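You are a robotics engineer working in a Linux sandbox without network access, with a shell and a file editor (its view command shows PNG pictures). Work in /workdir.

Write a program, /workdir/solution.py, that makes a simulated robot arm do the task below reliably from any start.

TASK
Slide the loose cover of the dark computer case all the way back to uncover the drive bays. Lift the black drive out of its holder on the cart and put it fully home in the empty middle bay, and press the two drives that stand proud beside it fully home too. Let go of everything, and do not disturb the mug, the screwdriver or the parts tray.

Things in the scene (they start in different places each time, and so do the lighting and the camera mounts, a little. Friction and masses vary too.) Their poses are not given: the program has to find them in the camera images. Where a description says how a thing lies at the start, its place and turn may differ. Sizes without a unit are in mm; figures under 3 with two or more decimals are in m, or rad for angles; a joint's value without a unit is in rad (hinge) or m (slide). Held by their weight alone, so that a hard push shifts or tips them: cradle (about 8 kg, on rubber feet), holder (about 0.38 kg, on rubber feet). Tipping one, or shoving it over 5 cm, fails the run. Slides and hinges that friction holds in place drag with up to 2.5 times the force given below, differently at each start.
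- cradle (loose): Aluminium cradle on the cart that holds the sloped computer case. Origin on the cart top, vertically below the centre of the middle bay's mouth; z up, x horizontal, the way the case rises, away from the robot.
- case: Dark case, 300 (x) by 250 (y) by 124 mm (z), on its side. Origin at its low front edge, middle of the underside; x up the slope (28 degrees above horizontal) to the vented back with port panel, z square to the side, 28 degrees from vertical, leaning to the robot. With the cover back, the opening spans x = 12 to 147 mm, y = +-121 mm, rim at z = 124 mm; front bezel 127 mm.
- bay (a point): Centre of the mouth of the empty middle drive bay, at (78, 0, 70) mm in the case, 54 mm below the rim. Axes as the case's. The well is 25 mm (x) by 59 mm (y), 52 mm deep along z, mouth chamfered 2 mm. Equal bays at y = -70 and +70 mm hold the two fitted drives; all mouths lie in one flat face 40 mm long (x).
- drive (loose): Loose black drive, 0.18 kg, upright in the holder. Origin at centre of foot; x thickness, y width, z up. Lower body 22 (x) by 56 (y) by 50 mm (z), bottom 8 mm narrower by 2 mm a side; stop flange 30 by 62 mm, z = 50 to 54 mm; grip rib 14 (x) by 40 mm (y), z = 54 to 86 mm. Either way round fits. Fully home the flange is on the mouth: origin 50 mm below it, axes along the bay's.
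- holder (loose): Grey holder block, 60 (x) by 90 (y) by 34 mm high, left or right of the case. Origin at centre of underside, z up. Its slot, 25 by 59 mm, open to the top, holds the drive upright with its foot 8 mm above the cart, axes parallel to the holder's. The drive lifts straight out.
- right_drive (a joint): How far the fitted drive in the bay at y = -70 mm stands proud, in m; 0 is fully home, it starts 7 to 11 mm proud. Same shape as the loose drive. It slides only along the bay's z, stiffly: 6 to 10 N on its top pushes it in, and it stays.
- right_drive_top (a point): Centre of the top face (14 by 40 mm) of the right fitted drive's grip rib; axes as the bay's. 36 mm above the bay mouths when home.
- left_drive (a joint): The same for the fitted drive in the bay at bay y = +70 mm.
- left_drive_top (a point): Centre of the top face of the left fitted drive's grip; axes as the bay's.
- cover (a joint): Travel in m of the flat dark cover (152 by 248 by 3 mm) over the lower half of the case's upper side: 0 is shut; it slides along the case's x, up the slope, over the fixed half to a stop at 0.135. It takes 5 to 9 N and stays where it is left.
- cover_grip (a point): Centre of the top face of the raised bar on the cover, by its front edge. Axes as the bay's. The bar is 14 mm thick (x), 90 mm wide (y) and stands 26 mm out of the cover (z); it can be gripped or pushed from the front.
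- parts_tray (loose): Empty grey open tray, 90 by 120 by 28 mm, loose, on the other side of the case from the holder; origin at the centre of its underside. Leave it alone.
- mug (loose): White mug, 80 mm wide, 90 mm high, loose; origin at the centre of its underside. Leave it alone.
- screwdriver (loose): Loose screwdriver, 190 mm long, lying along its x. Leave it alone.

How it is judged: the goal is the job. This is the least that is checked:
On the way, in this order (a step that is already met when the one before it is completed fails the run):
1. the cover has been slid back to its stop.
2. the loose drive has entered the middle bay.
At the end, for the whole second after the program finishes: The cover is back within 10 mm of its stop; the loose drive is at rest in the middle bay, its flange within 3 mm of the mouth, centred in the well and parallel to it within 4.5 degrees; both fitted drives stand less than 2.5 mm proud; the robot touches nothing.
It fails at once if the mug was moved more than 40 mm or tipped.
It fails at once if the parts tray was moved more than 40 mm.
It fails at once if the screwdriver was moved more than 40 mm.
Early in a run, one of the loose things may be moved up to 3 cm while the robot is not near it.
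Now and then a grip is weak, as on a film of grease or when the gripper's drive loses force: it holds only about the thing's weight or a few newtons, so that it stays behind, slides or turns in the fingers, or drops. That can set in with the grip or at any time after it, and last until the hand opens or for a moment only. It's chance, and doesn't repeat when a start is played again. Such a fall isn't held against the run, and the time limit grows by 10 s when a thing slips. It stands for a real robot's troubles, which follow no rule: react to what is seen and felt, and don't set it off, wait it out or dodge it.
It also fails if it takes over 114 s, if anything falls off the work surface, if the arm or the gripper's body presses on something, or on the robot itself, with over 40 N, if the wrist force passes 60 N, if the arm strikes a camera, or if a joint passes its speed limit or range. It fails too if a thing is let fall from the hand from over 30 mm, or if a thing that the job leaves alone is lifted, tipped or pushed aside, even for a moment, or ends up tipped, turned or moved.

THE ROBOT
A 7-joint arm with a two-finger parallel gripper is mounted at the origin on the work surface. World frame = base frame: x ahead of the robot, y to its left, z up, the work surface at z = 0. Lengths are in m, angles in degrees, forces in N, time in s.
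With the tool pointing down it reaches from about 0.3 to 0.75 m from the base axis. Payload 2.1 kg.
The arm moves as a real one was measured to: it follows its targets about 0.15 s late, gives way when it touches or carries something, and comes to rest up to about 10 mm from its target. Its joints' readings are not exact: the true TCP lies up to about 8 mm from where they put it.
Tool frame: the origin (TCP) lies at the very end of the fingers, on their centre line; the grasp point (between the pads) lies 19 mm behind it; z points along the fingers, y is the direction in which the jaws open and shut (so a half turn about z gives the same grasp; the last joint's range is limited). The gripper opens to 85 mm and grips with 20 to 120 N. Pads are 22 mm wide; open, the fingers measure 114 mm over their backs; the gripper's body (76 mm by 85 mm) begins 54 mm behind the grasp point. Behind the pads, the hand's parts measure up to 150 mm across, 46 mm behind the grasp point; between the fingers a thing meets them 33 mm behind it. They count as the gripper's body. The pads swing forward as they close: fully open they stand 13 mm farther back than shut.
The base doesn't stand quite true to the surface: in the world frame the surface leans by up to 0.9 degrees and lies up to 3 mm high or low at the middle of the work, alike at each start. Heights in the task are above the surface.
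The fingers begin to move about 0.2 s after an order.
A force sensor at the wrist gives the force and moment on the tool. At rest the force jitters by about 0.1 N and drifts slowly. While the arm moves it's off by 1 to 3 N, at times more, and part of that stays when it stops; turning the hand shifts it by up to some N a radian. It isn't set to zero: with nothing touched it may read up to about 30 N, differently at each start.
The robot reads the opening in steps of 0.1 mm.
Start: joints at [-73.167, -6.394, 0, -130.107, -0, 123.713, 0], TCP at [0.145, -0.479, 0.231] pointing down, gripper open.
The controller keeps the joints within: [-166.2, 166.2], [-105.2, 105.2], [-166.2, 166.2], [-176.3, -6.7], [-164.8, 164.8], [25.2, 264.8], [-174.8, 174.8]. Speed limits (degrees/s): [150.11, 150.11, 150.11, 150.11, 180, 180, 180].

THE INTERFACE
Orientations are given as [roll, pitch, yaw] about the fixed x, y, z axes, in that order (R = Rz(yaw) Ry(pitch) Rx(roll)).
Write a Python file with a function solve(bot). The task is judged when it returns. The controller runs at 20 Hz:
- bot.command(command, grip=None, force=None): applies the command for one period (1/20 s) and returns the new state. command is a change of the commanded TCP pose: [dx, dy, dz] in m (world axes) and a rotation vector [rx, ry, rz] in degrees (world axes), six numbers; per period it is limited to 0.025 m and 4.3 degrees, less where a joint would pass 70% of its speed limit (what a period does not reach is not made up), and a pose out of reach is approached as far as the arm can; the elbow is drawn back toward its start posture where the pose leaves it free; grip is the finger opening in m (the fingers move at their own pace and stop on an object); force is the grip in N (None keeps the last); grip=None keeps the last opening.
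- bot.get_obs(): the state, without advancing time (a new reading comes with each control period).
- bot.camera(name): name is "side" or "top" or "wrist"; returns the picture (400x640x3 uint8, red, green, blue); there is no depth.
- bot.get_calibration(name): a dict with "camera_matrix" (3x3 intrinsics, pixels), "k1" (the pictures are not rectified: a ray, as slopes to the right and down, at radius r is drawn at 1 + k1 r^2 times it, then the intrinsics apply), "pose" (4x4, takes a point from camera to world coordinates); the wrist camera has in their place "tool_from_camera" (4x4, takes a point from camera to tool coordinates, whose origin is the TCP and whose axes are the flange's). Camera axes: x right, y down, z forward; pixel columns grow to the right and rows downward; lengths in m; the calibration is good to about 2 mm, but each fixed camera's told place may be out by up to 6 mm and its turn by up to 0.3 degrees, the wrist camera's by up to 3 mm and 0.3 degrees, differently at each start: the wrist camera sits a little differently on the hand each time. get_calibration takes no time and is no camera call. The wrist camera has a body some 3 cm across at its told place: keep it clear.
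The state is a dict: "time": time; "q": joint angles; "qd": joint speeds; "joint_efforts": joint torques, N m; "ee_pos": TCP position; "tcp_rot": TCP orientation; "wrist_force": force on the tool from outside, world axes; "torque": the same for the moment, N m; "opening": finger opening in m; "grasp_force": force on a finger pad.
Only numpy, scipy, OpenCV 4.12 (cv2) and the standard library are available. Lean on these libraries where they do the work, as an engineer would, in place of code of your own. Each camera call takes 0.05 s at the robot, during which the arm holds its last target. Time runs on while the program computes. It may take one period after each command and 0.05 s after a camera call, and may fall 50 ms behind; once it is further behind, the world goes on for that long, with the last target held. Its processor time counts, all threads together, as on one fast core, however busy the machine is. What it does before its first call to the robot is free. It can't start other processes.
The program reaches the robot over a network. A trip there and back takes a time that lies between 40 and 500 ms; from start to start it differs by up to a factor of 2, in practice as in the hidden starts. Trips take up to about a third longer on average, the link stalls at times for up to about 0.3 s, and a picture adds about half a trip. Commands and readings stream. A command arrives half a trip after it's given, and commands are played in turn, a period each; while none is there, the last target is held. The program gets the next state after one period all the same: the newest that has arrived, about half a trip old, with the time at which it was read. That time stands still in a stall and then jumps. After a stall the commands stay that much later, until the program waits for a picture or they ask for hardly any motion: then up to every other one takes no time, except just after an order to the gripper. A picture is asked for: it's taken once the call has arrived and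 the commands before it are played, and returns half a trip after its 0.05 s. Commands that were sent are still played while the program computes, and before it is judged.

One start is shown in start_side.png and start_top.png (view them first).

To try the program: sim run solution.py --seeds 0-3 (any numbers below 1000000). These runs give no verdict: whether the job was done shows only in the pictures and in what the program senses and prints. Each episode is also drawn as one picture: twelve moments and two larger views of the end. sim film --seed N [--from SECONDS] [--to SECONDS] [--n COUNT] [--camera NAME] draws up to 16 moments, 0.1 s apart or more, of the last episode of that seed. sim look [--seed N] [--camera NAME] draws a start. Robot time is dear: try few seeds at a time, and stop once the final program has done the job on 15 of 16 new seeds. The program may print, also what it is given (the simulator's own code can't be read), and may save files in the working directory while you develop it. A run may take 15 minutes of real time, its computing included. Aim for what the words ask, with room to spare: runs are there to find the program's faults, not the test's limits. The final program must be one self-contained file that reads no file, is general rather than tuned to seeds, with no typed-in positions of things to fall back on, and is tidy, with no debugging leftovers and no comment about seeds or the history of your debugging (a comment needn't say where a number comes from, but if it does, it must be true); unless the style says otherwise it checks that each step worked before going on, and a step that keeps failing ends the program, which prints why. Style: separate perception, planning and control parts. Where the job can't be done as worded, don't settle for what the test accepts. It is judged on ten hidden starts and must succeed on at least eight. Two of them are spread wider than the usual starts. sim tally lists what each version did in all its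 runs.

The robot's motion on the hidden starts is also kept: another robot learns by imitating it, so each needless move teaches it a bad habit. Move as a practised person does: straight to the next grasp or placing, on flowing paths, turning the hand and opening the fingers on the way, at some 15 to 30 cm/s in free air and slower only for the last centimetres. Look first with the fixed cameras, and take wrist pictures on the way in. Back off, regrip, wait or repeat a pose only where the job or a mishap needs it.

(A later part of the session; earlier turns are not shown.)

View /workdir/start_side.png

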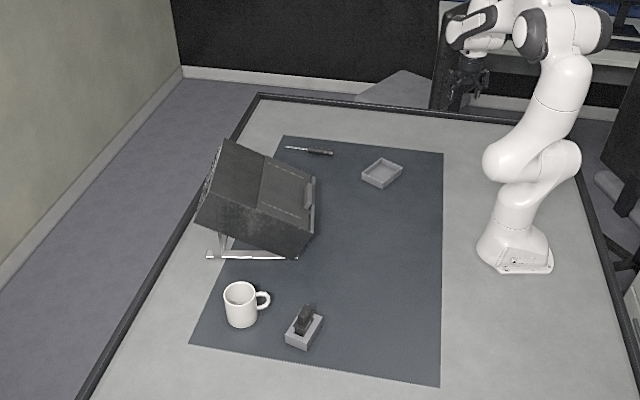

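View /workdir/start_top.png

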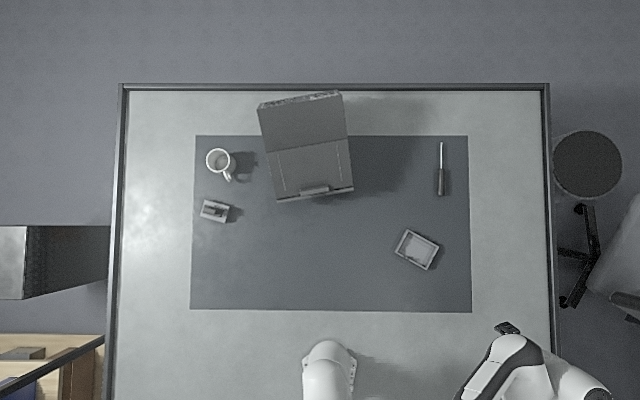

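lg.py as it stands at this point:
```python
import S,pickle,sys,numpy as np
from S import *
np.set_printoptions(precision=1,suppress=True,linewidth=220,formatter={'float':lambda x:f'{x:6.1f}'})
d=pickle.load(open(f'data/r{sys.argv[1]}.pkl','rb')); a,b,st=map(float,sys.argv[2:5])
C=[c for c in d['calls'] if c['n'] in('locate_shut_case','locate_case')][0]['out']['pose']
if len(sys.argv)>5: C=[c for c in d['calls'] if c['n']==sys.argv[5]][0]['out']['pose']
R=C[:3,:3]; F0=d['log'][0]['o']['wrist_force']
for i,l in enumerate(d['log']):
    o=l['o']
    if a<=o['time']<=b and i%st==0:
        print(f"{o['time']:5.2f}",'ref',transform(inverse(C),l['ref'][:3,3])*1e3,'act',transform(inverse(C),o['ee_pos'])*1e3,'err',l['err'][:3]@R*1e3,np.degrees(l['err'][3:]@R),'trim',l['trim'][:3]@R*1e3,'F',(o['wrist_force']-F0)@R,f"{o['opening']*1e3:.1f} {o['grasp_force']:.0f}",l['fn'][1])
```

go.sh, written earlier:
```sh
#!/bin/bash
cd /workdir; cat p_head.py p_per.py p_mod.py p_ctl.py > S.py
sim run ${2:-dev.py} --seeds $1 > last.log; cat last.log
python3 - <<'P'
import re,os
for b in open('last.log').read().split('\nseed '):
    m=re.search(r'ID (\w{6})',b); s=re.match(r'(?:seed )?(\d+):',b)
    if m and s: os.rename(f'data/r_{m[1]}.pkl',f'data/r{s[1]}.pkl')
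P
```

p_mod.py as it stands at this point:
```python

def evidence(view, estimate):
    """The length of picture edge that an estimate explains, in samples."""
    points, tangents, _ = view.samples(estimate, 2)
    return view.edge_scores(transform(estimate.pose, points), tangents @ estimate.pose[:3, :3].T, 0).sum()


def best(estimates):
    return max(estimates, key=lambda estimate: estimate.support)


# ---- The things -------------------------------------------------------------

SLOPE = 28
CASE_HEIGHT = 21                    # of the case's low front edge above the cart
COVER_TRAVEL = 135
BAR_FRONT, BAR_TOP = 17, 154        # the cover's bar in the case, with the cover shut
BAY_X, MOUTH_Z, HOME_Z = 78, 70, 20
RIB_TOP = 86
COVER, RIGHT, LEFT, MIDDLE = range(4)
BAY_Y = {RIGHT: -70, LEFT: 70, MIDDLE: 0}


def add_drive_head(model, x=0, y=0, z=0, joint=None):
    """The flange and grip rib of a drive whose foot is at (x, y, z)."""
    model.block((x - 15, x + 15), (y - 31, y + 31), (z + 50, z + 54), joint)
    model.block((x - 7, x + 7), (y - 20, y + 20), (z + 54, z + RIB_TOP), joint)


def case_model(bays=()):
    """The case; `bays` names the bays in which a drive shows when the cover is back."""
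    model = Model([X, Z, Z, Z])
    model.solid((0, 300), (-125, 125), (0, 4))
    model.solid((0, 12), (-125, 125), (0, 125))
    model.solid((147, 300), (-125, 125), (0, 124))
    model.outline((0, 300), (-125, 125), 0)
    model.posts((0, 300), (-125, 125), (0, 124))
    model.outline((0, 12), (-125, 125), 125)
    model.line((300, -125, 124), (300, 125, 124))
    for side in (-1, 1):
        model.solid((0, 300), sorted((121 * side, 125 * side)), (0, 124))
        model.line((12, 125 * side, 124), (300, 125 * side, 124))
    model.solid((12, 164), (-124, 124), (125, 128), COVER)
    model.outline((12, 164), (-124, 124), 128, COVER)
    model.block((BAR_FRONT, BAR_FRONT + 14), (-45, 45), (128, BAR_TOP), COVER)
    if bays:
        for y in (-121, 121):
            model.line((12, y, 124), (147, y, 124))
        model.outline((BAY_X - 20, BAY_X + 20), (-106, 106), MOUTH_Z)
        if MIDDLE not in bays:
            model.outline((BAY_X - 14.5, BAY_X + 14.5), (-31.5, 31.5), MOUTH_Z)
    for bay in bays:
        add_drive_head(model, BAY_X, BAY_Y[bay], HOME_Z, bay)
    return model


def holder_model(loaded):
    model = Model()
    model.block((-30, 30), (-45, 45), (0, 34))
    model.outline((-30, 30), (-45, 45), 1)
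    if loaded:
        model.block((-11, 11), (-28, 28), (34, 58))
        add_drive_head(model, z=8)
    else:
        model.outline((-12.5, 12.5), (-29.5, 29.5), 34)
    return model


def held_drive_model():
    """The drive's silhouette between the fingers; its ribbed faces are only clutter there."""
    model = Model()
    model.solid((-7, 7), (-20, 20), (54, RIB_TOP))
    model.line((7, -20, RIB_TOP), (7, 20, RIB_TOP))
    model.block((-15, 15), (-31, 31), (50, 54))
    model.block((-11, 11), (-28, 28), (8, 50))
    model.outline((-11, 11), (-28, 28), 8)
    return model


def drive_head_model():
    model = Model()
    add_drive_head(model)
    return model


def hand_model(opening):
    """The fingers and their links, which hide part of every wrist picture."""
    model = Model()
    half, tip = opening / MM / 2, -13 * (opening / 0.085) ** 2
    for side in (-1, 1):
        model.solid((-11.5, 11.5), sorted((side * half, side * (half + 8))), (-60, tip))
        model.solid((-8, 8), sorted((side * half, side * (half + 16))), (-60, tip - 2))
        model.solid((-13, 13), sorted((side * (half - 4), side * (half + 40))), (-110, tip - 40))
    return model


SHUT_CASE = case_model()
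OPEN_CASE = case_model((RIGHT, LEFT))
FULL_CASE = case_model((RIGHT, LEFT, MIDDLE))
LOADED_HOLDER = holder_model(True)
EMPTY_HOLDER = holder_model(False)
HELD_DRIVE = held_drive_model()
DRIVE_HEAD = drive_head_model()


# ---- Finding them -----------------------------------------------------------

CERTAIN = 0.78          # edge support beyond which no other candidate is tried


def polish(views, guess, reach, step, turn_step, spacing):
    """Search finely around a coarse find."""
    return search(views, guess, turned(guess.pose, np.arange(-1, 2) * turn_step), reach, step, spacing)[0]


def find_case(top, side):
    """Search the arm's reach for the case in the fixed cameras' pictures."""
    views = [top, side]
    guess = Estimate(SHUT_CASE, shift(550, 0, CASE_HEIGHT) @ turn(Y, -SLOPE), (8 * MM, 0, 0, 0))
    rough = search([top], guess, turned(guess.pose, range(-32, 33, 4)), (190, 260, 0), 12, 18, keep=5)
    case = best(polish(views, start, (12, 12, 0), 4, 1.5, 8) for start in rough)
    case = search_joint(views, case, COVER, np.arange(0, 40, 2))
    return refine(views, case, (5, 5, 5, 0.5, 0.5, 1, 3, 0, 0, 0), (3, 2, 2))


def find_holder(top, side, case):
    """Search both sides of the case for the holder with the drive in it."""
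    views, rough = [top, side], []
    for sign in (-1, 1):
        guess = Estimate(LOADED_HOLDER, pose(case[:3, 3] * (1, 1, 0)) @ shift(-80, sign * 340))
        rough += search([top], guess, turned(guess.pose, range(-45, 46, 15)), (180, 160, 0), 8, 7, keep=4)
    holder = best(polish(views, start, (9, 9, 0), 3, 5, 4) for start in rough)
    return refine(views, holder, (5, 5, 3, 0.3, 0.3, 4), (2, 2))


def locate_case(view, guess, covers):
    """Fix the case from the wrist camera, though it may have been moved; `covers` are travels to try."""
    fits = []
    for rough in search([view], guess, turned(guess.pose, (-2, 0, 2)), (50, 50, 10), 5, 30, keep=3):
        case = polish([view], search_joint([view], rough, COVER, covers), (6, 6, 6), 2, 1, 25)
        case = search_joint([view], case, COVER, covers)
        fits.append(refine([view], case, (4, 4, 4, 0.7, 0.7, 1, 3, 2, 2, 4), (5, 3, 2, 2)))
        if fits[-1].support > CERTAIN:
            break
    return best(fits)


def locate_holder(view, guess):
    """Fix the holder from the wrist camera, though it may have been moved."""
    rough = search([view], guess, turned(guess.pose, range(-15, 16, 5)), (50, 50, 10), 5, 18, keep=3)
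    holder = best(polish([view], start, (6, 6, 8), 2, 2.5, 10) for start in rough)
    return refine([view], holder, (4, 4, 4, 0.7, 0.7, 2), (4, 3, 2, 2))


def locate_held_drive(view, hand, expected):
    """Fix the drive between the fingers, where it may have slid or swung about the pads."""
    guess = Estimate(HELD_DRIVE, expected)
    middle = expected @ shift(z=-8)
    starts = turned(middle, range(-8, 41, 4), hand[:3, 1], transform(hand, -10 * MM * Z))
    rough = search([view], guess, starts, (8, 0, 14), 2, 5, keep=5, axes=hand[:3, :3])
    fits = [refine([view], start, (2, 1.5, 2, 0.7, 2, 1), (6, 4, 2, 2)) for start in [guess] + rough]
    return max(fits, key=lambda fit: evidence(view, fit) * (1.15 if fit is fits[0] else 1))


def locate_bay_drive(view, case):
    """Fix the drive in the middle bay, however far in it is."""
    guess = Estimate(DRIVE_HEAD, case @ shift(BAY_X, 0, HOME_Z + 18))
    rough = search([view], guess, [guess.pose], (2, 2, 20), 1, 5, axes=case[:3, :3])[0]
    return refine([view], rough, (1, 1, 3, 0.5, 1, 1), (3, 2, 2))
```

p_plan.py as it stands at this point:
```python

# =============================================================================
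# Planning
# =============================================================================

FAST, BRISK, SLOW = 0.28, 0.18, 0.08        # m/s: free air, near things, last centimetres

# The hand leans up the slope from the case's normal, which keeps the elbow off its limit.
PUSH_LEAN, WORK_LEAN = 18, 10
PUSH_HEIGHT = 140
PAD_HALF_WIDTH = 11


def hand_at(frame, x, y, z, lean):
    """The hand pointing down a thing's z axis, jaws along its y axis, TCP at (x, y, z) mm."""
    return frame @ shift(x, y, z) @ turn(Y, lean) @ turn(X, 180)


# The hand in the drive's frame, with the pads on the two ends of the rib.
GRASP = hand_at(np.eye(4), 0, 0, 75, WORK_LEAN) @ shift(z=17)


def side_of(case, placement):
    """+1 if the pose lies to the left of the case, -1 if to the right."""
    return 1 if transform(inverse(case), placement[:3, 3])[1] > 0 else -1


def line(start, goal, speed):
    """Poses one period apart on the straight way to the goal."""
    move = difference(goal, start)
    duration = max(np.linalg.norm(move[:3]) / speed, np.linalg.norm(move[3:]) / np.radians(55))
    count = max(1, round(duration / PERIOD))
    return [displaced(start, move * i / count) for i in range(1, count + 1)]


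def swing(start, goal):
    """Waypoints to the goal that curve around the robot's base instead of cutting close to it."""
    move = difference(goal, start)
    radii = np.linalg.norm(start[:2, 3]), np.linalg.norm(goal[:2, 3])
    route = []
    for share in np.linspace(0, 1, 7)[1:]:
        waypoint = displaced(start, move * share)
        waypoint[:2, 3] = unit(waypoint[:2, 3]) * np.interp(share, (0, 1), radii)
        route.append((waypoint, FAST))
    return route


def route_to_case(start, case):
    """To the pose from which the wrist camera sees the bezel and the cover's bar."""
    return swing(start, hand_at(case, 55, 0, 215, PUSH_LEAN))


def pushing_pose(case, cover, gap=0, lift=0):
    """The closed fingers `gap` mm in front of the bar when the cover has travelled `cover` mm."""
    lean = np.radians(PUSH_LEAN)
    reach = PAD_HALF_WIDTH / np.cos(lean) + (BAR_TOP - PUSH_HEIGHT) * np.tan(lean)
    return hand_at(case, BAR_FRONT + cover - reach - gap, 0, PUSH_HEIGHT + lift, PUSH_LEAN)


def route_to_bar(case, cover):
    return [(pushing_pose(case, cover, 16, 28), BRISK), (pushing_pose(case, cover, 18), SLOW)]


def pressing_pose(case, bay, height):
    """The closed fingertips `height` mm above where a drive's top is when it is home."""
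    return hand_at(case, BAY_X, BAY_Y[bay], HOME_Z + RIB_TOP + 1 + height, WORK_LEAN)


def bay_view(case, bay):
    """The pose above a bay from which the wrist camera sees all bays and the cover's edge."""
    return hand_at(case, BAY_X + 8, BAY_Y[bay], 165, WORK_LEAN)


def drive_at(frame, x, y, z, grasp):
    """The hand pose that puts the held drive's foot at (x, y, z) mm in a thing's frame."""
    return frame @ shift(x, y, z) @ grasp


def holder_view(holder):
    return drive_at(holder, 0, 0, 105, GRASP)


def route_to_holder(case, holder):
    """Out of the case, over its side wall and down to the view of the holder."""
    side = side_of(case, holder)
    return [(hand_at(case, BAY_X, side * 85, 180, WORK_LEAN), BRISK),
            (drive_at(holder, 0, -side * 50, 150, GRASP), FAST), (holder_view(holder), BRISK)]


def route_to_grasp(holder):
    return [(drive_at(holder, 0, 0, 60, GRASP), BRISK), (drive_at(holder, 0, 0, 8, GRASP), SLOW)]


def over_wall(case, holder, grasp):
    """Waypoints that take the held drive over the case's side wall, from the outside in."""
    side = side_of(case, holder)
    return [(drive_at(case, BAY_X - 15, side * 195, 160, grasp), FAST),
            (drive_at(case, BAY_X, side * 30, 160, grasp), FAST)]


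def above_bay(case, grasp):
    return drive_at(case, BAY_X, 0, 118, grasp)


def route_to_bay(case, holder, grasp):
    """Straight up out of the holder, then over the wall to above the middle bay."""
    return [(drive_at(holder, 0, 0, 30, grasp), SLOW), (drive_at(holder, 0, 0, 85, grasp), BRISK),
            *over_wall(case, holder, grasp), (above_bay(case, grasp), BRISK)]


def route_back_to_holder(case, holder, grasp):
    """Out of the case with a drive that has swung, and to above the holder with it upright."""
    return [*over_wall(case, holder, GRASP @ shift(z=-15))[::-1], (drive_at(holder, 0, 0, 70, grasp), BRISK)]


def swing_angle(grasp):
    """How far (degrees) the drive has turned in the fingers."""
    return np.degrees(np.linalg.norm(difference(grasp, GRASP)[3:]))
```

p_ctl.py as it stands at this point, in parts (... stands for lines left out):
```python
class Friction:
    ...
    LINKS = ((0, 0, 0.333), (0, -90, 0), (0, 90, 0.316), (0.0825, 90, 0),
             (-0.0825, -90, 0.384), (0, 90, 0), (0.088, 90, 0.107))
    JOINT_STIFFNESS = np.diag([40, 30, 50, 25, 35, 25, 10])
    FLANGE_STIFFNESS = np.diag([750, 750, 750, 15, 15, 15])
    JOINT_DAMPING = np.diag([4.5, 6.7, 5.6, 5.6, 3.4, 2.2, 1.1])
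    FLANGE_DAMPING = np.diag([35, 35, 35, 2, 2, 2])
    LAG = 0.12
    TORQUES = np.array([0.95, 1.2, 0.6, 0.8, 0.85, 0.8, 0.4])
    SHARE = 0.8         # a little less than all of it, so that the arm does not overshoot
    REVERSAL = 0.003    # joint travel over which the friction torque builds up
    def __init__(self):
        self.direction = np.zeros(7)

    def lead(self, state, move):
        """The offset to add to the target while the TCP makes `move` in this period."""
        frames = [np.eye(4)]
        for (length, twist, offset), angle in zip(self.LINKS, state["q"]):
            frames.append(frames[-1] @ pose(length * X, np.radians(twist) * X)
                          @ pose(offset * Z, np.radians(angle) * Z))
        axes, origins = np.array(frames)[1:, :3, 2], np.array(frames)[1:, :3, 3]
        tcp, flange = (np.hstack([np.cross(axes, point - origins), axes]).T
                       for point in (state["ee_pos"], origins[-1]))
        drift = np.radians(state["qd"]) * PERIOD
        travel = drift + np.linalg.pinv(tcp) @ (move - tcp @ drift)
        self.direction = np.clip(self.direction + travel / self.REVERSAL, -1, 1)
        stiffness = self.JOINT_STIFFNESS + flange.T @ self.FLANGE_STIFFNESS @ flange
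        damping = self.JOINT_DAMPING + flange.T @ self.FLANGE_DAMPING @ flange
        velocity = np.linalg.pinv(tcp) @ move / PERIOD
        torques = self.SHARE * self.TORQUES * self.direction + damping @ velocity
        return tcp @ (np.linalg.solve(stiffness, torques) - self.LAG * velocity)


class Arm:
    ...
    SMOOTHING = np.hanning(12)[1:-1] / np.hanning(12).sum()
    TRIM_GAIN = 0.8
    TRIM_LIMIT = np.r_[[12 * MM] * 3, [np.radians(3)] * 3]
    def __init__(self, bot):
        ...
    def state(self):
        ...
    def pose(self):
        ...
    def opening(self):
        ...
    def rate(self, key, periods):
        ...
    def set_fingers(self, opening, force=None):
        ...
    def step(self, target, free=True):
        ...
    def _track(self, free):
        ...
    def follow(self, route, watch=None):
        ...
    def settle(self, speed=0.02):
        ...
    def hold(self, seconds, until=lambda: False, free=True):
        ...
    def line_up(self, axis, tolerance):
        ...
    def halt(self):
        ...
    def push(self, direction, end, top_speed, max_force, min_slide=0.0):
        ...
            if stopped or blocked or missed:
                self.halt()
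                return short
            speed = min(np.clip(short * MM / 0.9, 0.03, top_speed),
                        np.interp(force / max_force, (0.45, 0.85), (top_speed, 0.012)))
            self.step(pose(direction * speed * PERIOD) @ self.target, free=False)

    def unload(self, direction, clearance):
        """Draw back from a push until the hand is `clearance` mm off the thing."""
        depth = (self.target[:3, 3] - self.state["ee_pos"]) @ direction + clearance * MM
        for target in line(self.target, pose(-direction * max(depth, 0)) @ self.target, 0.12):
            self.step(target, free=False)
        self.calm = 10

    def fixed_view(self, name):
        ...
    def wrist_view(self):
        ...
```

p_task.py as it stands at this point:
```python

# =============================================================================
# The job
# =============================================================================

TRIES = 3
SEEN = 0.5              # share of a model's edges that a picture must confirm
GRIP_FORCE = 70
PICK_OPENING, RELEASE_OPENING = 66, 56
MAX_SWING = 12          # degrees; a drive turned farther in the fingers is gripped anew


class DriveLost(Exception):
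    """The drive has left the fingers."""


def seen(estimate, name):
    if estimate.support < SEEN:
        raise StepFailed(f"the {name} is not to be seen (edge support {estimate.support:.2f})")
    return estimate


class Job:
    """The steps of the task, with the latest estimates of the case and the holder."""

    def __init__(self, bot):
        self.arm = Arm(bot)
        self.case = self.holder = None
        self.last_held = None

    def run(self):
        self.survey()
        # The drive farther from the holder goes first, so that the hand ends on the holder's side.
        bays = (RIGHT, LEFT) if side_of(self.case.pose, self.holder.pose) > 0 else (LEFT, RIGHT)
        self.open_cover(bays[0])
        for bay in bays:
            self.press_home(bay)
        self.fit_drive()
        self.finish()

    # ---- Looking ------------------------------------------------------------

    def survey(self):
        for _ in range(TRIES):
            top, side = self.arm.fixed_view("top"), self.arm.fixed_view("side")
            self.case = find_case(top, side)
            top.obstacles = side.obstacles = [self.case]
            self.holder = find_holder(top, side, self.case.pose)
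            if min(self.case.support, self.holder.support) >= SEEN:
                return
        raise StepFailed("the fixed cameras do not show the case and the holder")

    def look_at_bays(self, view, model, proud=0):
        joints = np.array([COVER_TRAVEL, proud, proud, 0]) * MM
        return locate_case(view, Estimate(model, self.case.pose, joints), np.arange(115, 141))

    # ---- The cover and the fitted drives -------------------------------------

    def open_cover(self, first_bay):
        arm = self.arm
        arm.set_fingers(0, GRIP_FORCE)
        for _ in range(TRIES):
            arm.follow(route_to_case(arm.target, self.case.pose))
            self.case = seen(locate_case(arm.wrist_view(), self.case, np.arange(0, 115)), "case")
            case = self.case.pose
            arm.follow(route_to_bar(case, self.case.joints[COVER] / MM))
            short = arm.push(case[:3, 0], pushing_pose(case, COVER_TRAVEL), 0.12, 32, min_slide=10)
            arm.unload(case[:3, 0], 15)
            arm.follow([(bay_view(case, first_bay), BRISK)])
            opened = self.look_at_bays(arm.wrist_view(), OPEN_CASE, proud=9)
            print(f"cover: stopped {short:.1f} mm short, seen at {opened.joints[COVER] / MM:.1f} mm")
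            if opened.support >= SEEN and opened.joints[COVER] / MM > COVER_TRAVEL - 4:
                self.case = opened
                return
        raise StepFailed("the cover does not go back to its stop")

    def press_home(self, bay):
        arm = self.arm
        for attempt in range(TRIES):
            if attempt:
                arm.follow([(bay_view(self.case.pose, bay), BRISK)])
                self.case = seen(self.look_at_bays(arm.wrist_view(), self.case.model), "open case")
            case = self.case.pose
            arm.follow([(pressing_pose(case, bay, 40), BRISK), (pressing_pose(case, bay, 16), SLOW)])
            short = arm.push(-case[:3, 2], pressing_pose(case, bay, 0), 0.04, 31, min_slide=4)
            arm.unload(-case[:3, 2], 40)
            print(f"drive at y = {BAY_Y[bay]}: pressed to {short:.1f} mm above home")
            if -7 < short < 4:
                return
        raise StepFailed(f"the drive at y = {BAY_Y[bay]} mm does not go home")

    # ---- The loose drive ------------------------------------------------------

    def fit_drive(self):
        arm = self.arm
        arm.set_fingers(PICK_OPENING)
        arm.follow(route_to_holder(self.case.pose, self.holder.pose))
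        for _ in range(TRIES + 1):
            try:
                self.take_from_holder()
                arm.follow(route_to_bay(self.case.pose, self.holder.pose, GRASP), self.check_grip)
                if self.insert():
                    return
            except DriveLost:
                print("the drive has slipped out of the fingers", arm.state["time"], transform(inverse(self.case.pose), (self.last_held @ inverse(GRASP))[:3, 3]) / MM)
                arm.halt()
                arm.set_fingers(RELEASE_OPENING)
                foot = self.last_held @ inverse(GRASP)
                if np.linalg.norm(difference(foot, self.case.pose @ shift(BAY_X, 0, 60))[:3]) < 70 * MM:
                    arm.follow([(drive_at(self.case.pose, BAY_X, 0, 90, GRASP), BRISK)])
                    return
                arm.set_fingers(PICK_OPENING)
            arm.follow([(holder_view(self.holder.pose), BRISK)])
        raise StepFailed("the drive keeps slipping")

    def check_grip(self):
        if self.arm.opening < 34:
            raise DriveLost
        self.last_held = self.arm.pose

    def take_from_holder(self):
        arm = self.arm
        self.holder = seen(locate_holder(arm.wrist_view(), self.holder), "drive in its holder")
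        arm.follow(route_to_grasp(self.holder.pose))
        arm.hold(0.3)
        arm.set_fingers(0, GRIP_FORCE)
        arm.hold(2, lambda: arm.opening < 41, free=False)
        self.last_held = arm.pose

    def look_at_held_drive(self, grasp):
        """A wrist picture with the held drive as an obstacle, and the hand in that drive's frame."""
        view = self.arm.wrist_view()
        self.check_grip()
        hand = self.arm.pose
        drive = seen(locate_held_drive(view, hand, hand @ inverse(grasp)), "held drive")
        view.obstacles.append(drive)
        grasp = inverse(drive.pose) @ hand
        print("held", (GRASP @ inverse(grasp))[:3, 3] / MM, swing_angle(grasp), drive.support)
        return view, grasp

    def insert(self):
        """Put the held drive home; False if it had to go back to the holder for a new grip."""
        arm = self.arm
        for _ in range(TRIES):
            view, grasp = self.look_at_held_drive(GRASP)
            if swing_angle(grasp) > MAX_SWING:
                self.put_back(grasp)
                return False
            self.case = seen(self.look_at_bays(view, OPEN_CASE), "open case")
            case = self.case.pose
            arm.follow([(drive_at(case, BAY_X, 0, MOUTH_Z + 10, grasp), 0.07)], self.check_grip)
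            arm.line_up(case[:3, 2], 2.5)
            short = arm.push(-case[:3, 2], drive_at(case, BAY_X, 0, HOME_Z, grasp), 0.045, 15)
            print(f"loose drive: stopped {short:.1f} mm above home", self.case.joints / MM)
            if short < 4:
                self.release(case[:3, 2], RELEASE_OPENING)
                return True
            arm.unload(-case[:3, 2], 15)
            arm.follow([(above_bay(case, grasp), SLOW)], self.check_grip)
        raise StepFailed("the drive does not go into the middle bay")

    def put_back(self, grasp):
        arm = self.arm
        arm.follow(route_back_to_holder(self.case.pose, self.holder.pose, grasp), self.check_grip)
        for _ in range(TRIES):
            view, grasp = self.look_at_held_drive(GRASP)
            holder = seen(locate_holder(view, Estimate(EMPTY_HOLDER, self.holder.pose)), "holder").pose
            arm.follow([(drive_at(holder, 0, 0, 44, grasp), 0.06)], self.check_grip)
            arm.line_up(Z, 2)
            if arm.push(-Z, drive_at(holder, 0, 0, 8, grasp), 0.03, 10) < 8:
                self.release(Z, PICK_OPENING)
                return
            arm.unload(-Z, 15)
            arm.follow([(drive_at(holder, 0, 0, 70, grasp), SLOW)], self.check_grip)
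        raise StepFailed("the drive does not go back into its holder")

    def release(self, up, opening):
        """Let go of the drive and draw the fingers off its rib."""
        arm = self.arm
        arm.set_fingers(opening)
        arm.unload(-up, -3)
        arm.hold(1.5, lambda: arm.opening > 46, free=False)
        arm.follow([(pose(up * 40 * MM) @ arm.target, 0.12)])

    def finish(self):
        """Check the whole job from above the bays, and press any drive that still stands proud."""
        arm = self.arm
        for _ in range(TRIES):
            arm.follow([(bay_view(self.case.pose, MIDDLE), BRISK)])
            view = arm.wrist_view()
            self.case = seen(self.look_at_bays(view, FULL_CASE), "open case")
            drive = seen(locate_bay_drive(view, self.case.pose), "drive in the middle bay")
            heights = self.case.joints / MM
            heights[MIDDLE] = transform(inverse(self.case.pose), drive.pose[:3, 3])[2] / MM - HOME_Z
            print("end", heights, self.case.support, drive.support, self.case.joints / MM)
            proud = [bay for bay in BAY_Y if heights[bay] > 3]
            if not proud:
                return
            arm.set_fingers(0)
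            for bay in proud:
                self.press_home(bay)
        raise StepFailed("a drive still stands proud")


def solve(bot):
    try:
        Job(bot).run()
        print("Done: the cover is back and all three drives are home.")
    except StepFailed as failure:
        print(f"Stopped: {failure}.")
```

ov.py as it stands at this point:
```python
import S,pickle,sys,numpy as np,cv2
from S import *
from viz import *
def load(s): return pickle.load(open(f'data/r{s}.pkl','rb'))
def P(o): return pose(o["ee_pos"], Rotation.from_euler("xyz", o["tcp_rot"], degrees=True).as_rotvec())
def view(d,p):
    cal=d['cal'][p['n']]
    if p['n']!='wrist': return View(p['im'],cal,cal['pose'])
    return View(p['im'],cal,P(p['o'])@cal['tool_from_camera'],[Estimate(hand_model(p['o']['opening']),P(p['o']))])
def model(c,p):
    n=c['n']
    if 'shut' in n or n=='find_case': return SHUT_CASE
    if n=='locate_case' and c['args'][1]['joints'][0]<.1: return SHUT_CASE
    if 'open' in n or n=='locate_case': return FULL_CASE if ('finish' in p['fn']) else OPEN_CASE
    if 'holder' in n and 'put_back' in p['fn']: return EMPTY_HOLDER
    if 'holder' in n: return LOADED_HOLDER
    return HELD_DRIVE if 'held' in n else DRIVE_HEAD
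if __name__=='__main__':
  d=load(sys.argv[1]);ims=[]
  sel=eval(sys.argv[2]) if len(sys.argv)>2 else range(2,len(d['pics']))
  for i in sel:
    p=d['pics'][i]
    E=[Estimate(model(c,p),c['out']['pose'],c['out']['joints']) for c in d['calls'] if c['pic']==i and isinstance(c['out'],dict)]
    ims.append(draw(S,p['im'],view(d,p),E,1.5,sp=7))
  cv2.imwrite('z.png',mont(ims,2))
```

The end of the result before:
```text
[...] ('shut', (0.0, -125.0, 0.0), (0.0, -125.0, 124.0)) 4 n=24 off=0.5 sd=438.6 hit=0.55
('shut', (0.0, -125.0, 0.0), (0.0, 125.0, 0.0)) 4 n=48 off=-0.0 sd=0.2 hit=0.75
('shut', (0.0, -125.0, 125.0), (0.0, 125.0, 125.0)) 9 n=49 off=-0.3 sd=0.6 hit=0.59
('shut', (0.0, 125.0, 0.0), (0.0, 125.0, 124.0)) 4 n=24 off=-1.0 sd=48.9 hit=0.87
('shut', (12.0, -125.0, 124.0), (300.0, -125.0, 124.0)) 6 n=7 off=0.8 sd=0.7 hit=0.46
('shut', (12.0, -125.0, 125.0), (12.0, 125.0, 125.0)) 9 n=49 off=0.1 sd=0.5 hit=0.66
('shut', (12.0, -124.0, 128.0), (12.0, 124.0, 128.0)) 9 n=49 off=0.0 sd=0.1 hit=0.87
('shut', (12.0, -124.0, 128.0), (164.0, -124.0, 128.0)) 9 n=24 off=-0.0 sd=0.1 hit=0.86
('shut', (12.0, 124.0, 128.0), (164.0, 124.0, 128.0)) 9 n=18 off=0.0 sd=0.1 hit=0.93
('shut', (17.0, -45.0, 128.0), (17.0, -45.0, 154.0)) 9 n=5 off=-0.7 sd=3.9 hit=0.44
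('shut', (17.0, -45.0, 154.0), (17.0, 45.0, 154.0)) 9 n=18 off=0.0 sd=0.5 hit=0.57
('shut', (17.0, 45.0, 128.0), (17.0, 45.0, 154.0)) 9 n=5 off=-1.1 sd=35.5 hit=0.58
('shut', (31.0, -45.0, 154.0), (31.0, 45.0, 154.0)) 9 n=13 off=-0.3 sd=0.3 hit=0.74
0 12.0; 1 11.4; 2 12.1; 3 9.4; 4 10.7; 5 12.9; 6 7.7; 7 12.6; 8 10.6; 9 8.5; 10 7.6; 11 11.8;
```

```bash
cd /workdir; python3 - <<'E'
s=open('p_mod.py').read()
s=s.replace('''def case_model(bays=()):
    """The case; `bays` names the bays in which a drive shows when the cover is back."""
    model = Model([X, Z, Z, Z])''','''def case_model(opened):
    """The case with its joints COVER, RIGHT and LEFT; opened, it shows the bays."""
    model = Model([X, Z, Z])''')
a=s.index('    if bays:');b=s.index('def holder_model')
s=s[:a]+'''    if opened:
        for y in (-121, 121):
            model.line((12, y, 124), (147, y, 124))
        model.outline((BAY_X - 20, BAY_X + 20), (-106, 106), MOUTH_Z)
        for bay in (RIGHT, LEFT):
            add_drive_head(model, BAY_X, BAY_Y[bay], HOME_Z, bay)
    return model


'''+s[b:]
s=s.replace('''SHUT_CASE = case_model()
OPEN_CASE = case_model((RIGHT, LEFT))
FULL_CASE = case_model((RIGHT, LEFT, MIDDLE))''','''SHUT_CASE = case_model(opened=False)
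OPEN_CASE = case_model(opened=True)''').replace("(8 * MM, 0, 0, 0)","(8 * MM, 0, 0)").replace("1, 3, 0, 0, 0)","1, 3, 0, 0)").replace("3, 2, 2, 4)","3, 2, 2)")
open('p_mod.py','w').write(s)

s=open('p_plan.py').read()
s=s.replace("PUSH_LEAN, WORK_LEAN = 18, 10","PUSH_LEAN, WORK_LEAN = 21, 10").replace("PUSH_HEIGHT = 140","PUSH_HEIGHT = 142").replace("55, 0, 215, PUSH_LEAN","38, 0, 215, PUSH_LEAN")
s=s.replace('''    return [(pushing_pose(case, cover, 16, 28), BRISK), (pushing_pose(case, cover, 18), SLOW)]''','''    """Down well in front of the bar, so that a case moved since the picture is not hit from above."""
    return [(pushing_pose(case, cover, 40, 36), BRISK), (pushing_pose(case, cover, 26), 0.12)]''')
open('p_plan.py','w').write(s)

s=open('p_ctl.py').read()
s=s.replace("        self.direction = np.zeros(7)\n","        self.direction = np.zeros(7)\n        self.compliance = np.zeros((3, 3))\n")
s=s.replace("        damping = self.JOINT","        self.compliance = tcp[:3] @ np.linalg.solve(stiffness, tcp[:3].T)\n        damping = self.JOINT")
a=s.index('    def push(');b=s.index('    def unload')
s=s[:a]+'''    def push(self, direction, end, speeds, max_force, min_slide=0):
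        """Push until a stop is felt near the pose `end`; returns how far short of it (mm) that was.

        A stop is the hand standing still under more force than it took to slide, after at
        least `min_slide` mm of sliding, or else any lasting force above `max_force`. Readings
        come late, so the change from the faster of the two speeds to the slower one is timed
        by the target and by how far the arm gives under the sliding force.
        """
        unloaded = np.median([state["wrist_force"] for state in self.states], 0)
        touched_at, sliding_forces = None, []
        while True:
            short = (end[:3, 3] - self.state["ee_pos"]) @ direction / MM
            load = unloaded - np.median([state["wrist_force"] for state in self.states][-3:], 0)
            force = load @ direction
            moving = self.rate("ee_pos", 2) @ direction > 0.006
            if force < 3:
                touched_at = None
            elif touched_at is None:
                touched_at = short
            elif moving:
                sliding_forces.append(force)
            drag = np.median(sliding_forces or [0])
            give = drag * direction @ self.friction.compliance @ direction
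            to_go = (end[:3, 3] - self.target[:3, 3]) @ direction + give

            slid = touched_at is not None and touched_at - short >= min_slide
            stopped = slid and short < 6 and not moving and force > drag + 2.5
            blocked = force > max_force or np.linalg.norm(np.cross(load, direction)) > 22
            missed = short < (-10 if touched_at is None else -30) or to_go < -80 * MM
            if stopped or blocked or missed:
                self.halt()
                return short
            speed = np.clip((to_go - 3 * MM) / 0.12, speeds[1], speeds[0])
            speed = np.interp(force / max_force, (0.55, 0.9), (speed, 0.012))
            self.step(pose(direction * speed * PERIOD) @ self.target, free=False)

'''+s[b:]
open('p_ctl.py','w').write(s)

s=open('p_task.py').read()
s=s.replace("def look_at_bays(self, view, model, proud=0)","def look_at_bays(self, view, proud=0)").replace("proud, proud, 0])","proud, proud])").replace("Estimate(model, self","Estimate(OPEN_CASE, self")
s=s.replace(", self.case.model)",")").replace("(view, OPEN_CASE)","(view)").replace("(view, FULL_CASE)","(view)")
s=s.replace("            heights = self.case.joints / MM\n            heights[MIDDLE] = transform(inverse(self.case.pose), drive.pose[:3, 3])[2] / MM - HOME_Z\n","            heights = np.r_[self.case.joints, (inverse(self.case.pose) @ drive.pose)[2, 3] - HOME_Z * MM] / MM\n").replace(", drive.support, self.case.joints / MM)",", drive.support)")
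a=s.index('    def open_cover');b=s.index('    def press_home')
s=s[:a]+'''    def open_cover(self, first_bay):
        arm = self.arm
        arm.set_fingers(0, GRIP_FORCE)
        for _ in range(TRIES):
            if self.case.model is SHUT_CASE:
                arm.follow(route_to_case(arm.target, self.case.pose))
                self.case = seen(locate_case(arm.wrist_view(), self.case, np.arange(115)), "case")
            case = self.case.pose
            arm.follow(route_to_bar(case, self.case.joints[COVER] / MM))
            short = arm.push(case[:3, 0], pushing_pose(case, COVER_TRAVEL), (0.13, 0.02), 28, min_slide=10)
            arm.unload(case[:3, 0], 15)
            if short > 30:
                arm.follow([(pose(50 * MM * case[:3, 2]) @ arm.target, BRISK)])
                continue
            arm.follow([(bay_view(case, first_bay), BRISK)])
            opened = self.look_at_bays(arm.wrist_view(), proud=9)
            print(f"cover: stopped {short:.1f} mm short, seen at {opened.joints[COVER] / MM:.1f} mm")
            if opened.support >= SEEN:
                self.case = opened
                if abs(short) < 5 or opened.joints[COVER] / MM > COVER_TRAVEL - 3:
                    return
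        raise StepFailed("the cover does not go back to its stop")

'''+s[b:]
s=s.replace("0), 0.04, 31,","0), (0.045, 0.025), 31,").replace("-7 < short < 4","-7 < short < 5.5").replace("grasp), 0.045, 15)","grasp), (0.055, 0.025), 16)").replace("grasp), 0.03, 10)","grasp), (0.035, 0.02), 12)").replace("if short < 4:","if short < 5:")
a=s.index('    def take_from_holder');b=s.index('    def look_at_held')
s=s[:a]+'''    def take_from_holder(self):
        """Grip the drive and carry it to above the bay; a grip felt to be weak is renewed at once."""
        arm = self.arm
        self.holder = seen(locate_holder(arm.wrist_view(), self.holder), "drive in its holder")
        holder = self.holder.pose
        approach = route_to_grasp(holder)
        grasp_height = approach[-1][0][2, 3]

        def watch():
            if arm.state["grasp_force"] < GRIP_FORCE / 5 and arm.reference[2, 3] < grasp_height + 22 * MM:
                raise GripWeak
            self.check_grip()

        arm.follow(approach)
        arm.hold(0.3)
        for _ in range(TRIES):
            arm.set_fingers(0, GRIP_FORCE)
            arm.hold(2, lambda: arm.opening < 41 and abs(arm.rate("opening", 1)) < 0.02, free=False)
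            self.last_held = arm.pose
            try:
                return arm.follow(route_to_bay(self.case.pose, holder, GRASP), watch)
            except GripWeak:
                print("the grip is weak; gripping again")
                arm.halt()
                arm.follow(approach[-1:])
                arm.hold(0.3)
                arm.set_fingers(RELEASE_OPENING)
                arm.hold(1.5, lambda: arm.opening > RELEASE_OPENING - 3, free=False)
        raise StepFailed("the fingers do not get a grip on the drive")

'''+s[b:]
s=s.replace("                arm.follow(route_to_bay(self.case.pose, self.holder.pose, GRASP), self.check_grip)\n","")
s=s.replace('''def seen(''','''class GripWeak(Exception):
    """The fingers have lost their force while the drive is still in its holder."""


def seen(''')
open('p_task.py','w').write(s)
s=open('ov.py').read()
s=s.replace("FULL_CASE if ('finish' in p['fn']) else OPEN_CASE","OPEN_CASE").replace("c['out']['joints'])","c['out']['joints'][:3])")
open('ov.py','w').write(s)
E
./go.sh 5,6,10,11 | grep -v -e drawn -e ID; python3 lg.py 11 4.5 10.5 2 | cut -c1-175
```

```text
seed 5: ran (38.98 s, 1.27 s of it while the program computed)
  peaks (forces smoothed over 0.04 s; joint_speed as a share of its limit): {'wrist_N': 36.19, 'joint_speed': 0.3}
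  printed:
    cover: stopped -4.9 mm short, seen at 135.2 mm
    drive at y = -70: pressed to 0.3 mm above home
    drive at y = 70: pressed to 1.8 mm above home
    held [-10.9   0.8  -2.7] 5.554062348929809 0.9286346732778468
    loose drive: stopped -1.7 mm above home [135.3  -1.4   0.5]
    end [135.3  -1.   -0.3   1.6] 0.8627344054309718 0.8403516890328553
    Done: the cover is back and all three drives are home.
    sup case:0.93/0.29 holder:0.80/0.20 case:0.84/0.22 case:0.78/0.23 case:0.84/0.17 holder:0.89/0.19 held_drive:0.93/0.11 case:0.77/0.42 case:0.86/0.21 bay_drive:0.84/0.02
    moved [array([ 3.3, -2.9,  3.7]), array([-24.9,  10.4,  -1. ]), array([-0.5,  1.1,  2.6]), array([ 3.5, -0.3,  4.4]), array([-0.2,  0.1,  0.6]), array([-0.6,  1.4, -0.2])]
seed 6: ran (31.72 s, 1.09 s of it while the program computed)
  peaks (forces smoothed over 0.04 s; joint_speed as a share of its limit): {'wrist_N': 29.27, 'joint_speed': 0.27}
  printed:
    cover: stopped -2.1 mm short, seen at 136.9 mm
    drive at y = -70: pressed to -2.4 mm above home
    drive at y = 70: pressed to -0.9 mm above home
    held [-0.4  1.3  0.6] 0.22883068563544115 0.9007046764894298
    loose drive: stopped -3.9 mm above home [136.6  -0.8  -0.9]
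    end [136.4   0.2  -1.7  -1.8] 0.7999102014308337 0.8532515485966785
    Done: the cover is back and all three drives are home.
    sup case:0.84/0.28 holder:0.79/0.21 case:0.84/0.22 case:0.77/0.35 holder:0.83/0.20 held_drive:0.90/0.10 case:0.83/0.18 case:0.80/0.24 bay_drive:0.85/0.02
    moved [array([29.1, -7. ,  6.2]), array([ 0.5,  2.3, -0.1]), array([ 8.2, -1.3,  4. ]), array([-0.9, -0.1,  1.7]), array([ 0.3,  0.8, -0.8])]
seed 10: ran (34.05 s, 1.23 s of it while the program computed)
  peaks (forces smoothed over 0.04 s; joint_speed as a share of its limit): {'wrist_N': 32.07, 'joint_speed': 0.28}
  printed:
    cover: stopped -9.8 mm short, seen at 136.5 mm
    drive at y = 70: pressed to 0.0 mm above home
    drive at y = -70: pressed to -0.9 mm above home
    held [ 2.1 -1.   0.4] 0.47524582106260727 0.9291469497378179
    loose drive: stopped -0.8 mm above home [134.8  -1.3  -1.4]
    end [135.3  -1.3  -1.9  -1.2] 0.7971738131576477 0.8306653193639313
    Done: the cover is back and all three drives are home.
    sup case:0.82/0.23 holder:0.79/0.20 case:0.90/0.22 case:0.84/0.31 holder:0.77/0.21 held_drive:0.93/0.10 case:0.77/0.35 case:0.80/0.36 bay_drive:0.83/0.02
    moved [array([  4.4, -10.7,  11.5]), array([  6.9, -18.2,   2.9]), array([ 4.9, -9.2, 12.5]), array([ 0.1, -1.5, -0.4]), array([ 0.2,  0.3, -0.1])]
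seed 11: ran (35.73 s, 1.2 s of it while the program computed)
  peaks (forces smoothed over 0.04 s; joint_speed as a share of its limit): {'wrist_N': 40.52, 'joint_speed': 0.25}
  printed:
    cover: stopped -10.3 mm short, seen at 132.9 mm
    drive at y = -70: pressed to -0.6 mm above home
    drive at y = 70: pressed to 0.7 mm above home
    held [-0.5  1.8 -0.2] 0.542316986579044 0.870114488748519
    loose drive: stopped -1.9 mm above home [134.9  -1.1  -0.2]
    end [137.1  -1.4  -0.9  -3. ] 0.900947372414851 0.8727490996398563
    Done: the cover is back and all three drives are home.
    sup case:0.71/0.30 holder:0.70/0.19 case:0.75/0.30 case:0.79/0.19 holder:0.87/0.19 held_drive:0.87/0.13 case:0.85/0.31 case:0.90/0.24 bay_drive:0.87/0.02
    moved [array([-10.1,  27.4,   2.4]), array([ 9.3, -0.6,  7.5]), array([15.4,  0.5,  4.3]), array([-0.4,  0.7,  0.8]), array([ 0. ,  0.4, -0.6])]
4 run
 4.92 ref [  51.7  -27.7  205.0] act [  50.1  -27.8  204.8] err [   2.0    1.3   -0.8] [   0.7   -0.4    0.2] trim [   0.5   -0.1    0.2] F [   0.4    0.3   -0.1] 0.0 0 follow
 5.02 ref [  49.8  -27.0  204.3] act [  50.1  -27.7  204.8] err [   1.7   -0.0    0.3] [  -0.2   -0.3    0.0] trim [   0.6   -0.1    0.2] F [   0.5    0.2   -0.1] 0.0 0 follow
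 5.16 ref [  43.3  -24.4  201.9] act [  50.1  -27.8  204.8] err [   1.6    0.0    0.3] [  -0.2   -0.3    0.0] trim [   0.8   -0.1    0.2] F [   0.5    0.3   -0.2] 0.0 0 follow
 5.26 ref [  31.3  -19.8  197.3] act [  50.1  -27.8  204.8] err [   0.3    0.6   -0.2] [  -0.2   -0.3    0.0] trim [   0.8   -0.1    0.2] F [   0.5    0.2   -0.1] 0.0 0 follow
 5.33 ref [  16.1  -13.9  191.5] act [  50.1  -27.8  204.8] err [   0.3    0.6   -0.2] [  -0.2   -0.3    0.0] trim [   0.8   -0.0    0.2] F [   0.3    0.3   -0.1] 0.0 0 follow
 5.43 ref [   1.1   -8.0  185.3] act [  50.3  -27.9  204.9] err [   0.4    0.6   -0.2] [  -0.2   -0.3    0.0] trim [   0.8   -0.0    0.2] F [   0.5    0.2    0.0] 0.0 0 follow
 5.54 ref [  -9.7   -3.3  177.8] act [  50.3  -27.6  204.8] err [   0.4    0.5   -0.2] [  -0.2   -0.3    0.1] trim [   0.9    0.0    0.1] F [   0.7    0.3    0.2] 0.0 0 follow
 5.63 ref [ -13.4   -0.8  168.2] act [  49.5  -26.2  203.9] err [   0.1   -0.1    0.0] [  -0.2   -0.2    0.2] trim [   0.9    0.0    0.1] F [   0.8    0.2    0.1] 0.0 0 follow
 5.73 ref [ -10.9   -0.0  157.4] act [  44.5  -23.3  201.0] err [  -0.5   -1.1    0.7] [  -0.3   -0.1    0.4] trim [   0.9    0.0    0.1] F [   0.9   -0.9    0.4] 0.0 0 push
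 5.86 ref [  -4.3    0.0  148.5] act [  29.8  -17.5  194.8] err [  -1.5   -1.2    1.3] [  -0.3   -0.1    0.5] trim [   0.9    0.0    0.1] F [   1.7   -0.6    0.6] 0.0 0 push
 5.96 ref [   5.3    0.0  143.5] act [  13.4  -12.0  188.7] err [  -1.2   -0.8    1.4] [  -0.2   -0.3    0.4] trim [   0.9    0.0    0.1] F [   0.4    0.0   -0.3] 0.0 0 push
 6.05 ref [  17.3    0.0  142.1] act [  -1.0   -7.1  182.9] err [  -0.3   -0.4    1.5] [  -0.2   -0.5    0.2] trim [   0.9    0.0    0.1] F [  -0.6   -0.2   -0.2] 0.0 0 push
 6.15 ref [  30.2    0.0  142.0] act [ -11.5   -3.4  175.7] err [   0.0    0.4    0.8] [  -0.1   -0.5   -0.0] trim [   0.9    0.0    0.1] F [  -0.1    0.7    0.1] 0.0 0 push
 6.25 ref [  43.2    0.0  142.0] act [ -14.1   -1.5  168.7] err [   1.1    1.0   -0.4] [   0.1   -0.4   -0.2] trim [   0.9    0.0    0.1] F [  -0.2    0.3   -0.1] 0.0 0 push
 6.34 ref [  56.2    0.0  142.0] act [ -11.2    0.2  161.3] err [  -0.2    0.1    0.3] [   0.0   -0.1   -0.2] trim [   0.9    0.0    0.1] F [  -0.2   -0.3   -0.4] 0.0 0 push
 6.46 ref [  69.2    0.0  142.0] act [  -4.4    2.3  151.2] err [  -1.3   -1.1   -0.9] [  -0.2   -0.0   -0.1] trim [   0.9    0.0    0.1] F [  -1.3   -0.2   -0.9] 0.0 0 push
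 6.56 ref [  82.2    0.0  142.0] act [   4.4    3.9  144.7] err [  -0.7   -3.1   -1.2] [  -0.5   -0.3   -0.1] trim [   0.9    0.0    0.1] F [  -0.1    0.1   -0.6] 0.0 0 push
 6.64 ref [  95.2    0.0  142.0] act [  15.5    5.0  141.4] err [   0.1   -4.4   -0.2] [  -0.6   -0.5   -0.0] trim [   0.9    0.0    0.1] F [  -0.0    1.1   -0.1] 0.0 0 push
 6.77 ref [ 107.9    0.0  142.0] act [  19.9    4.7  141.5] err [  -0.0   -4.8    1.2] [  -0.6   -1.4   -0.0] trim [   0.9    0.0    0.1] F [ -10.6    2.6    1.2] -0.0 5 push
 6.86 ref [ 118.9    0.0  142.0] act [  25.6    4.6  141.6] err [   1.9   -4.6    0.4] [  -0.5   -2.5   -0.1] trim [   0.9    0.0    0.1] F [ -11.2    2.6    2.8] -0.0 6 push
 6.91 ref [ 128.0    0.0  142.0] act [  30.6    4.5  141.7] err [   6.1   -4.5    0.3] [  -0.3   -2.7   -0.1] trim [   0.9    0.0    0.1] F [ -10.0    1.8    0.9] -0.0 5 push
 7.01 ref [ 136.3    0.0  142.0] act [  43.1    4.5  141.6] err [  13.1   -4.5    0.3] [  -0.3   -2.7   -0.1] trim [   0.9    0.0    0.1] F [ -11.0    3.0    1.6] -0.0 5 push
 7.13 ref [ 144.4    0.0  142.0] act [  59.9    4.5  141.6] err [   9.6   -4.5    0.4] [  -0.4   -2.6   -0.1] trim [   0.9    0.0    0.1] F [ -10.9    3.8    1.3] -0.0 5 push
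 7.26 ref [ 150.9    0.0  142.0] act [  76.4    4.5  141.5] err [   5.9   -4.5    0.5] [  -0.4   -2.5   -0.0] trim [   0.9    0.0    0.1] F [ -10.5    4.3    0.8] -0.0 5 push
 7.28 ref [ 154.7    0.0  142.0] act [  78.6    4.5  141.5] err [   5.8   -4.5    0.5] [  -0.4   -2.5   -0.0] trim [   0.9    0.0    0.1] F [ -10.4    4.5    0.8] -0.0 5 push
 7.38 ref [ 157.0    0.0  142.0] act [  91.0    4.5  141.5] err [  16.8   -4.5    0.5] [  -0.4   -2.5   -0.0] trim [   0.9    0.0    0.1] F [ -10.8    4.2    0.1] -0.0 5 push
 7.47 ref [ 159.0    0.0  142.0] act [ 101.8    4.6  141.5] err [  17.1   -4.6    0.5] [  -0.5   -2.5   -0.0] trim [   0.9    0.0    0.1] F [ -10.8    3.3    0.9] -0.0 5 push
 7.67 ref [ 161.0    0.0  142.0] act [ 118.0    4.7  141.5] err [  10.3   -4.7    0.6] [  -0.5   -2.5   -0.0] trim [   0.9    0.0    0.1] F [ -10.3    3.1    0.7] -0.0 5 push
 7.76 ref [ 163.0    0.0  142.0] act [ 125.1    4.7  141.4] err [  10.1   -4.7    0.5] [  -0.5   -2.4   -0.0] trim [   0.9    0.0    0.1] F [ -10.0    2.5    0.9] -0.0 5 push
 7.84 ref [ 165.0    0.0  142.0] act [ 130.7    4.7  141.4] err [  11.8   -4.7    0.6] [  -0.5   -2.4   -0.0] trim [   0.9    0.0    0.1] F [  -9.7    3.0    1.0] -0.0 5 push
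 7.92 ref [ 167.0    0.0  142.0] act [ 134.6    4.7  141.4] err [  15.6   -4.7    0.6] [  -0.5   -2.3   -0.0] trim [   0.9    0.0    0.1] F [ -10.3    2.7    0.9] -0.0 5 push
 8.06 ref [ 169.0    0.0  142.0] act [ 138.0    4.7  141.4] err [  16.2   -4.7    0.6] [  -0.5   -2.3   -0.0] trim [   0.9    0.0    0.1] F [  -9.9    2.6    0.7] -0.0 5 push
 8.14 ref [ 171.0    0.0  142.0] act [ 139.5    4.7  141.4] err [  17.3   -4.7    0.6] [  -0.5   -2.3   -0.0] trim [   0.9    0.0    0.1] F [  -9.9    3.0    0.1] -0.0 5 push
 8.25 ref [ 173.0    0.0  142.0] act [ 141.5    4.7  141.4] err [  17.6   -4.7    0.6] [  -0.5   -2.3   -0.0] trim [   0.9    0.0    0.1] F [ -10.2    2.9    0.5] -0.0 5 push
 8.36 ref [ 175.0    0.0  142.0] act [ 143.6    4.7  141.4] err [  17.6   -4.7    0.6] [  -0.4   -2.3   -0.0] trim [   0.9    0.0    0.1] F [ -10.2    2.6    0.3] -0.0 5 push
 8.43 ref [ 177.0    0.0  142.0] act [ 145.1    4.7  141.4] err [  17.4   -4.7    0.6] [  -0.4   -2.3   -0.0] trim [   0.9    0.0    0.1] F [ -10.4    2.8    0.4] -0.0 5 push
 8.53 ref [ 179.0    0.0  142.0] act [ 145.9    4.7  141.4] err [  18.0   -4.7    0.6] [  -0.4   -2.4   -0.0] trim [   0.9    0.0    0.1] F [ -11.7    3.0    1.2] -0.0 6 push
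 8.67 ref [ 181.0    0.0  142.0] act [ 145.9    4.6  141.5] err [  20.1   -4.7    0.5] [  -0.4   -2.7   -0.0] trim [   0.9    0.0    0.1] F [ -13.0    3.0    1.0] -0.0 6 push
 8.75 ref [ 181.9    0.0  142.0] act [ 146.0    4.7  141.6] err [  22.1   -4.7    0.5] [  -0.4   -3.0   -0.0] trim [   0.9    0.0    0.1] F [ -14.0    3.0    0.9] -0.0 7 unloa
 8.87 ref [ 180.6    0.0  142.0] act [ 146.0    4.6  141.7] err [  24.0   -4.6    0.4] [  -0.4   -3.3   -0.0] trim [   0.9    0.0    0.1] F [ -14.9    3.0    1.1] -0.0 7 unloa
 8.94 ref [ 175.9    0.0  142.0] act [ 146.1    4.6  141.8] err [  26.0   -4.6    0.3] [  -0.4   -3.5   -0.0] trim [   0.9    0.0    0.1] F [ -15.9    2.9    1.2] -0.0 8 unloa
 9.06 ref [ 167.4    0.0  142.0] act [ 146.1    4.5  141.8] err [  27.9   -4.6    0.2] [  -0.4   -3.7   -0.0] trim [   0.9    0.0    0.1] F [ -17.0    2.9    1.3] -0.0 8 unloa
 9.14 ref [ 156.5    0.0  142.0] act [ 146.1    4.5  141.9] err [  29.8   -4.6    0.1] [  -0.4   -4.0   -0.1] trim [   0.9    0.0    0.1] F [ -17.8    2.8    1.3] -0.0 8 unloa
 9.24 ref [ 145.2   -0.6  142.2] act [ 146.1    4.5  142.0] err [  21.3   -4.5    0.1] [  -0.4   -4.2   -0.0] trim [   0.9    0.0    0.1] F [ -18.7    3.0    1.6] -0.0 9 follo
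 9.36 ref [ 134.4   -4.0  143.3] act [ 146.1    4.5  142.0] err [  10.3   -4.5    0.0] [  -0.3   -4.4   -0.0] trim [   0.9    0.0    0.1] F [ -18.1    3.3    1.9] -0.0 9 follo
 9.47 ref [ 124.5  -12.3  146.0] act [ 145.8    4.5  141.9] err [   0.9   -5.0    0.2] [  -0.3   -4.5   -0.0] trim [   0.9    0.0    0.1] F [ -15.4    3.5    3.2] -0.0 8 follo
 9.56 ref [ 115.2  -24.6  150.1] act [ 145.5    4.5  141.7] err [   1.2   -4.9    0.3] [  -0.3   -4.3   -0.0] trim [   0.9    0.0    0.1] F [ -11.7    3.2    2.8] -0.0 6 follo
 9.66 ref [ 106.2  -38.5  154.6] act [ 145.2    4.5  141.4] err [   0.6   -5.0    0.5] [  -0.3   -3.6   -0.0] trim [   0.9    0.0    0.1] F [  -5.7    3.4    1.5] -0.0 3 follo
 9.76 ref [  97.6  -51.9  159.1] act [ 144.9    4.4  141.1] err [   0.9   -5.1    0.9] [  -0.3   -2.4   -0.1] trim [   0.9   -0.2    0.2] F [  -0.4    1.9    0.4] -0.0 0 settl
 9.83 ref [  90.8  -62.5  162.5] act [ 143.4    2.4  140.8] err [   0.9   -3.9    1.3] [  -0.3   -0.9    0.0] trim [   0.9   -0.4    0.2] F [   1.4    0.2    0.2] 0.0 0 settle
 9.93 ref [  87.1  -68.2  164.4] act [ 136.6   -2.3  140.6] err [   0.5   -1.9    1.8] [  -0.2   -0.3    0.1] trim [   1.0   -0.5    0.3] F [   1.0    0.1    0.2] 0.0 0 settle
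10.06 ref [  86.1  -69.9  165.0] act [ 123.2  -14.3  142.2] err [   0.4    0.7    3.5] [  -0.0    0.1    0.0] trim [   1.0   -0.5    0.4] F [   1.6    0.6    0.1] 0.0 0 settle
10.14 ref [  86.0  -70.0  165.0] act [ 115.1  -25.0  145.2] err [   0.5    1.1    4.5] [   0.1    0.0   -0.0] trim [   1.0   -0.5    0.6] F [   1.1    1.3   -0.3] 0.0 0 settle
10.26 ref [  86.0  -70.0  165.0] act [ 104.4  -41.7  151.4] err [   0.4    1.0    4.4] [   0.0   -0.1    0.1] trim [   1.0   -0.5    0.7] F [   1.0    0.5   -0.4] 0.0 0 settle
10.35 ref [  86.0  -70.0  165.0] act [  96.0  -54.4  156.4] err [   0.6    1.3    3.4] [  -0.1   -0.2    0.2] trim [   1.0   -0.5    0.7] F [  -0.2   -0.6   -0.3] 0.0 0 settle
10.46 ref [  86.0  -70.0  165.0] act [  87.9  -65.8  161.0] err [   0.7    0.6    2.8] [  -0.1   -0.6    0.2] trim [   1.0   -0.5    0.7] F [  -0.6    0.1    0.3] 0.0 0 settle
```

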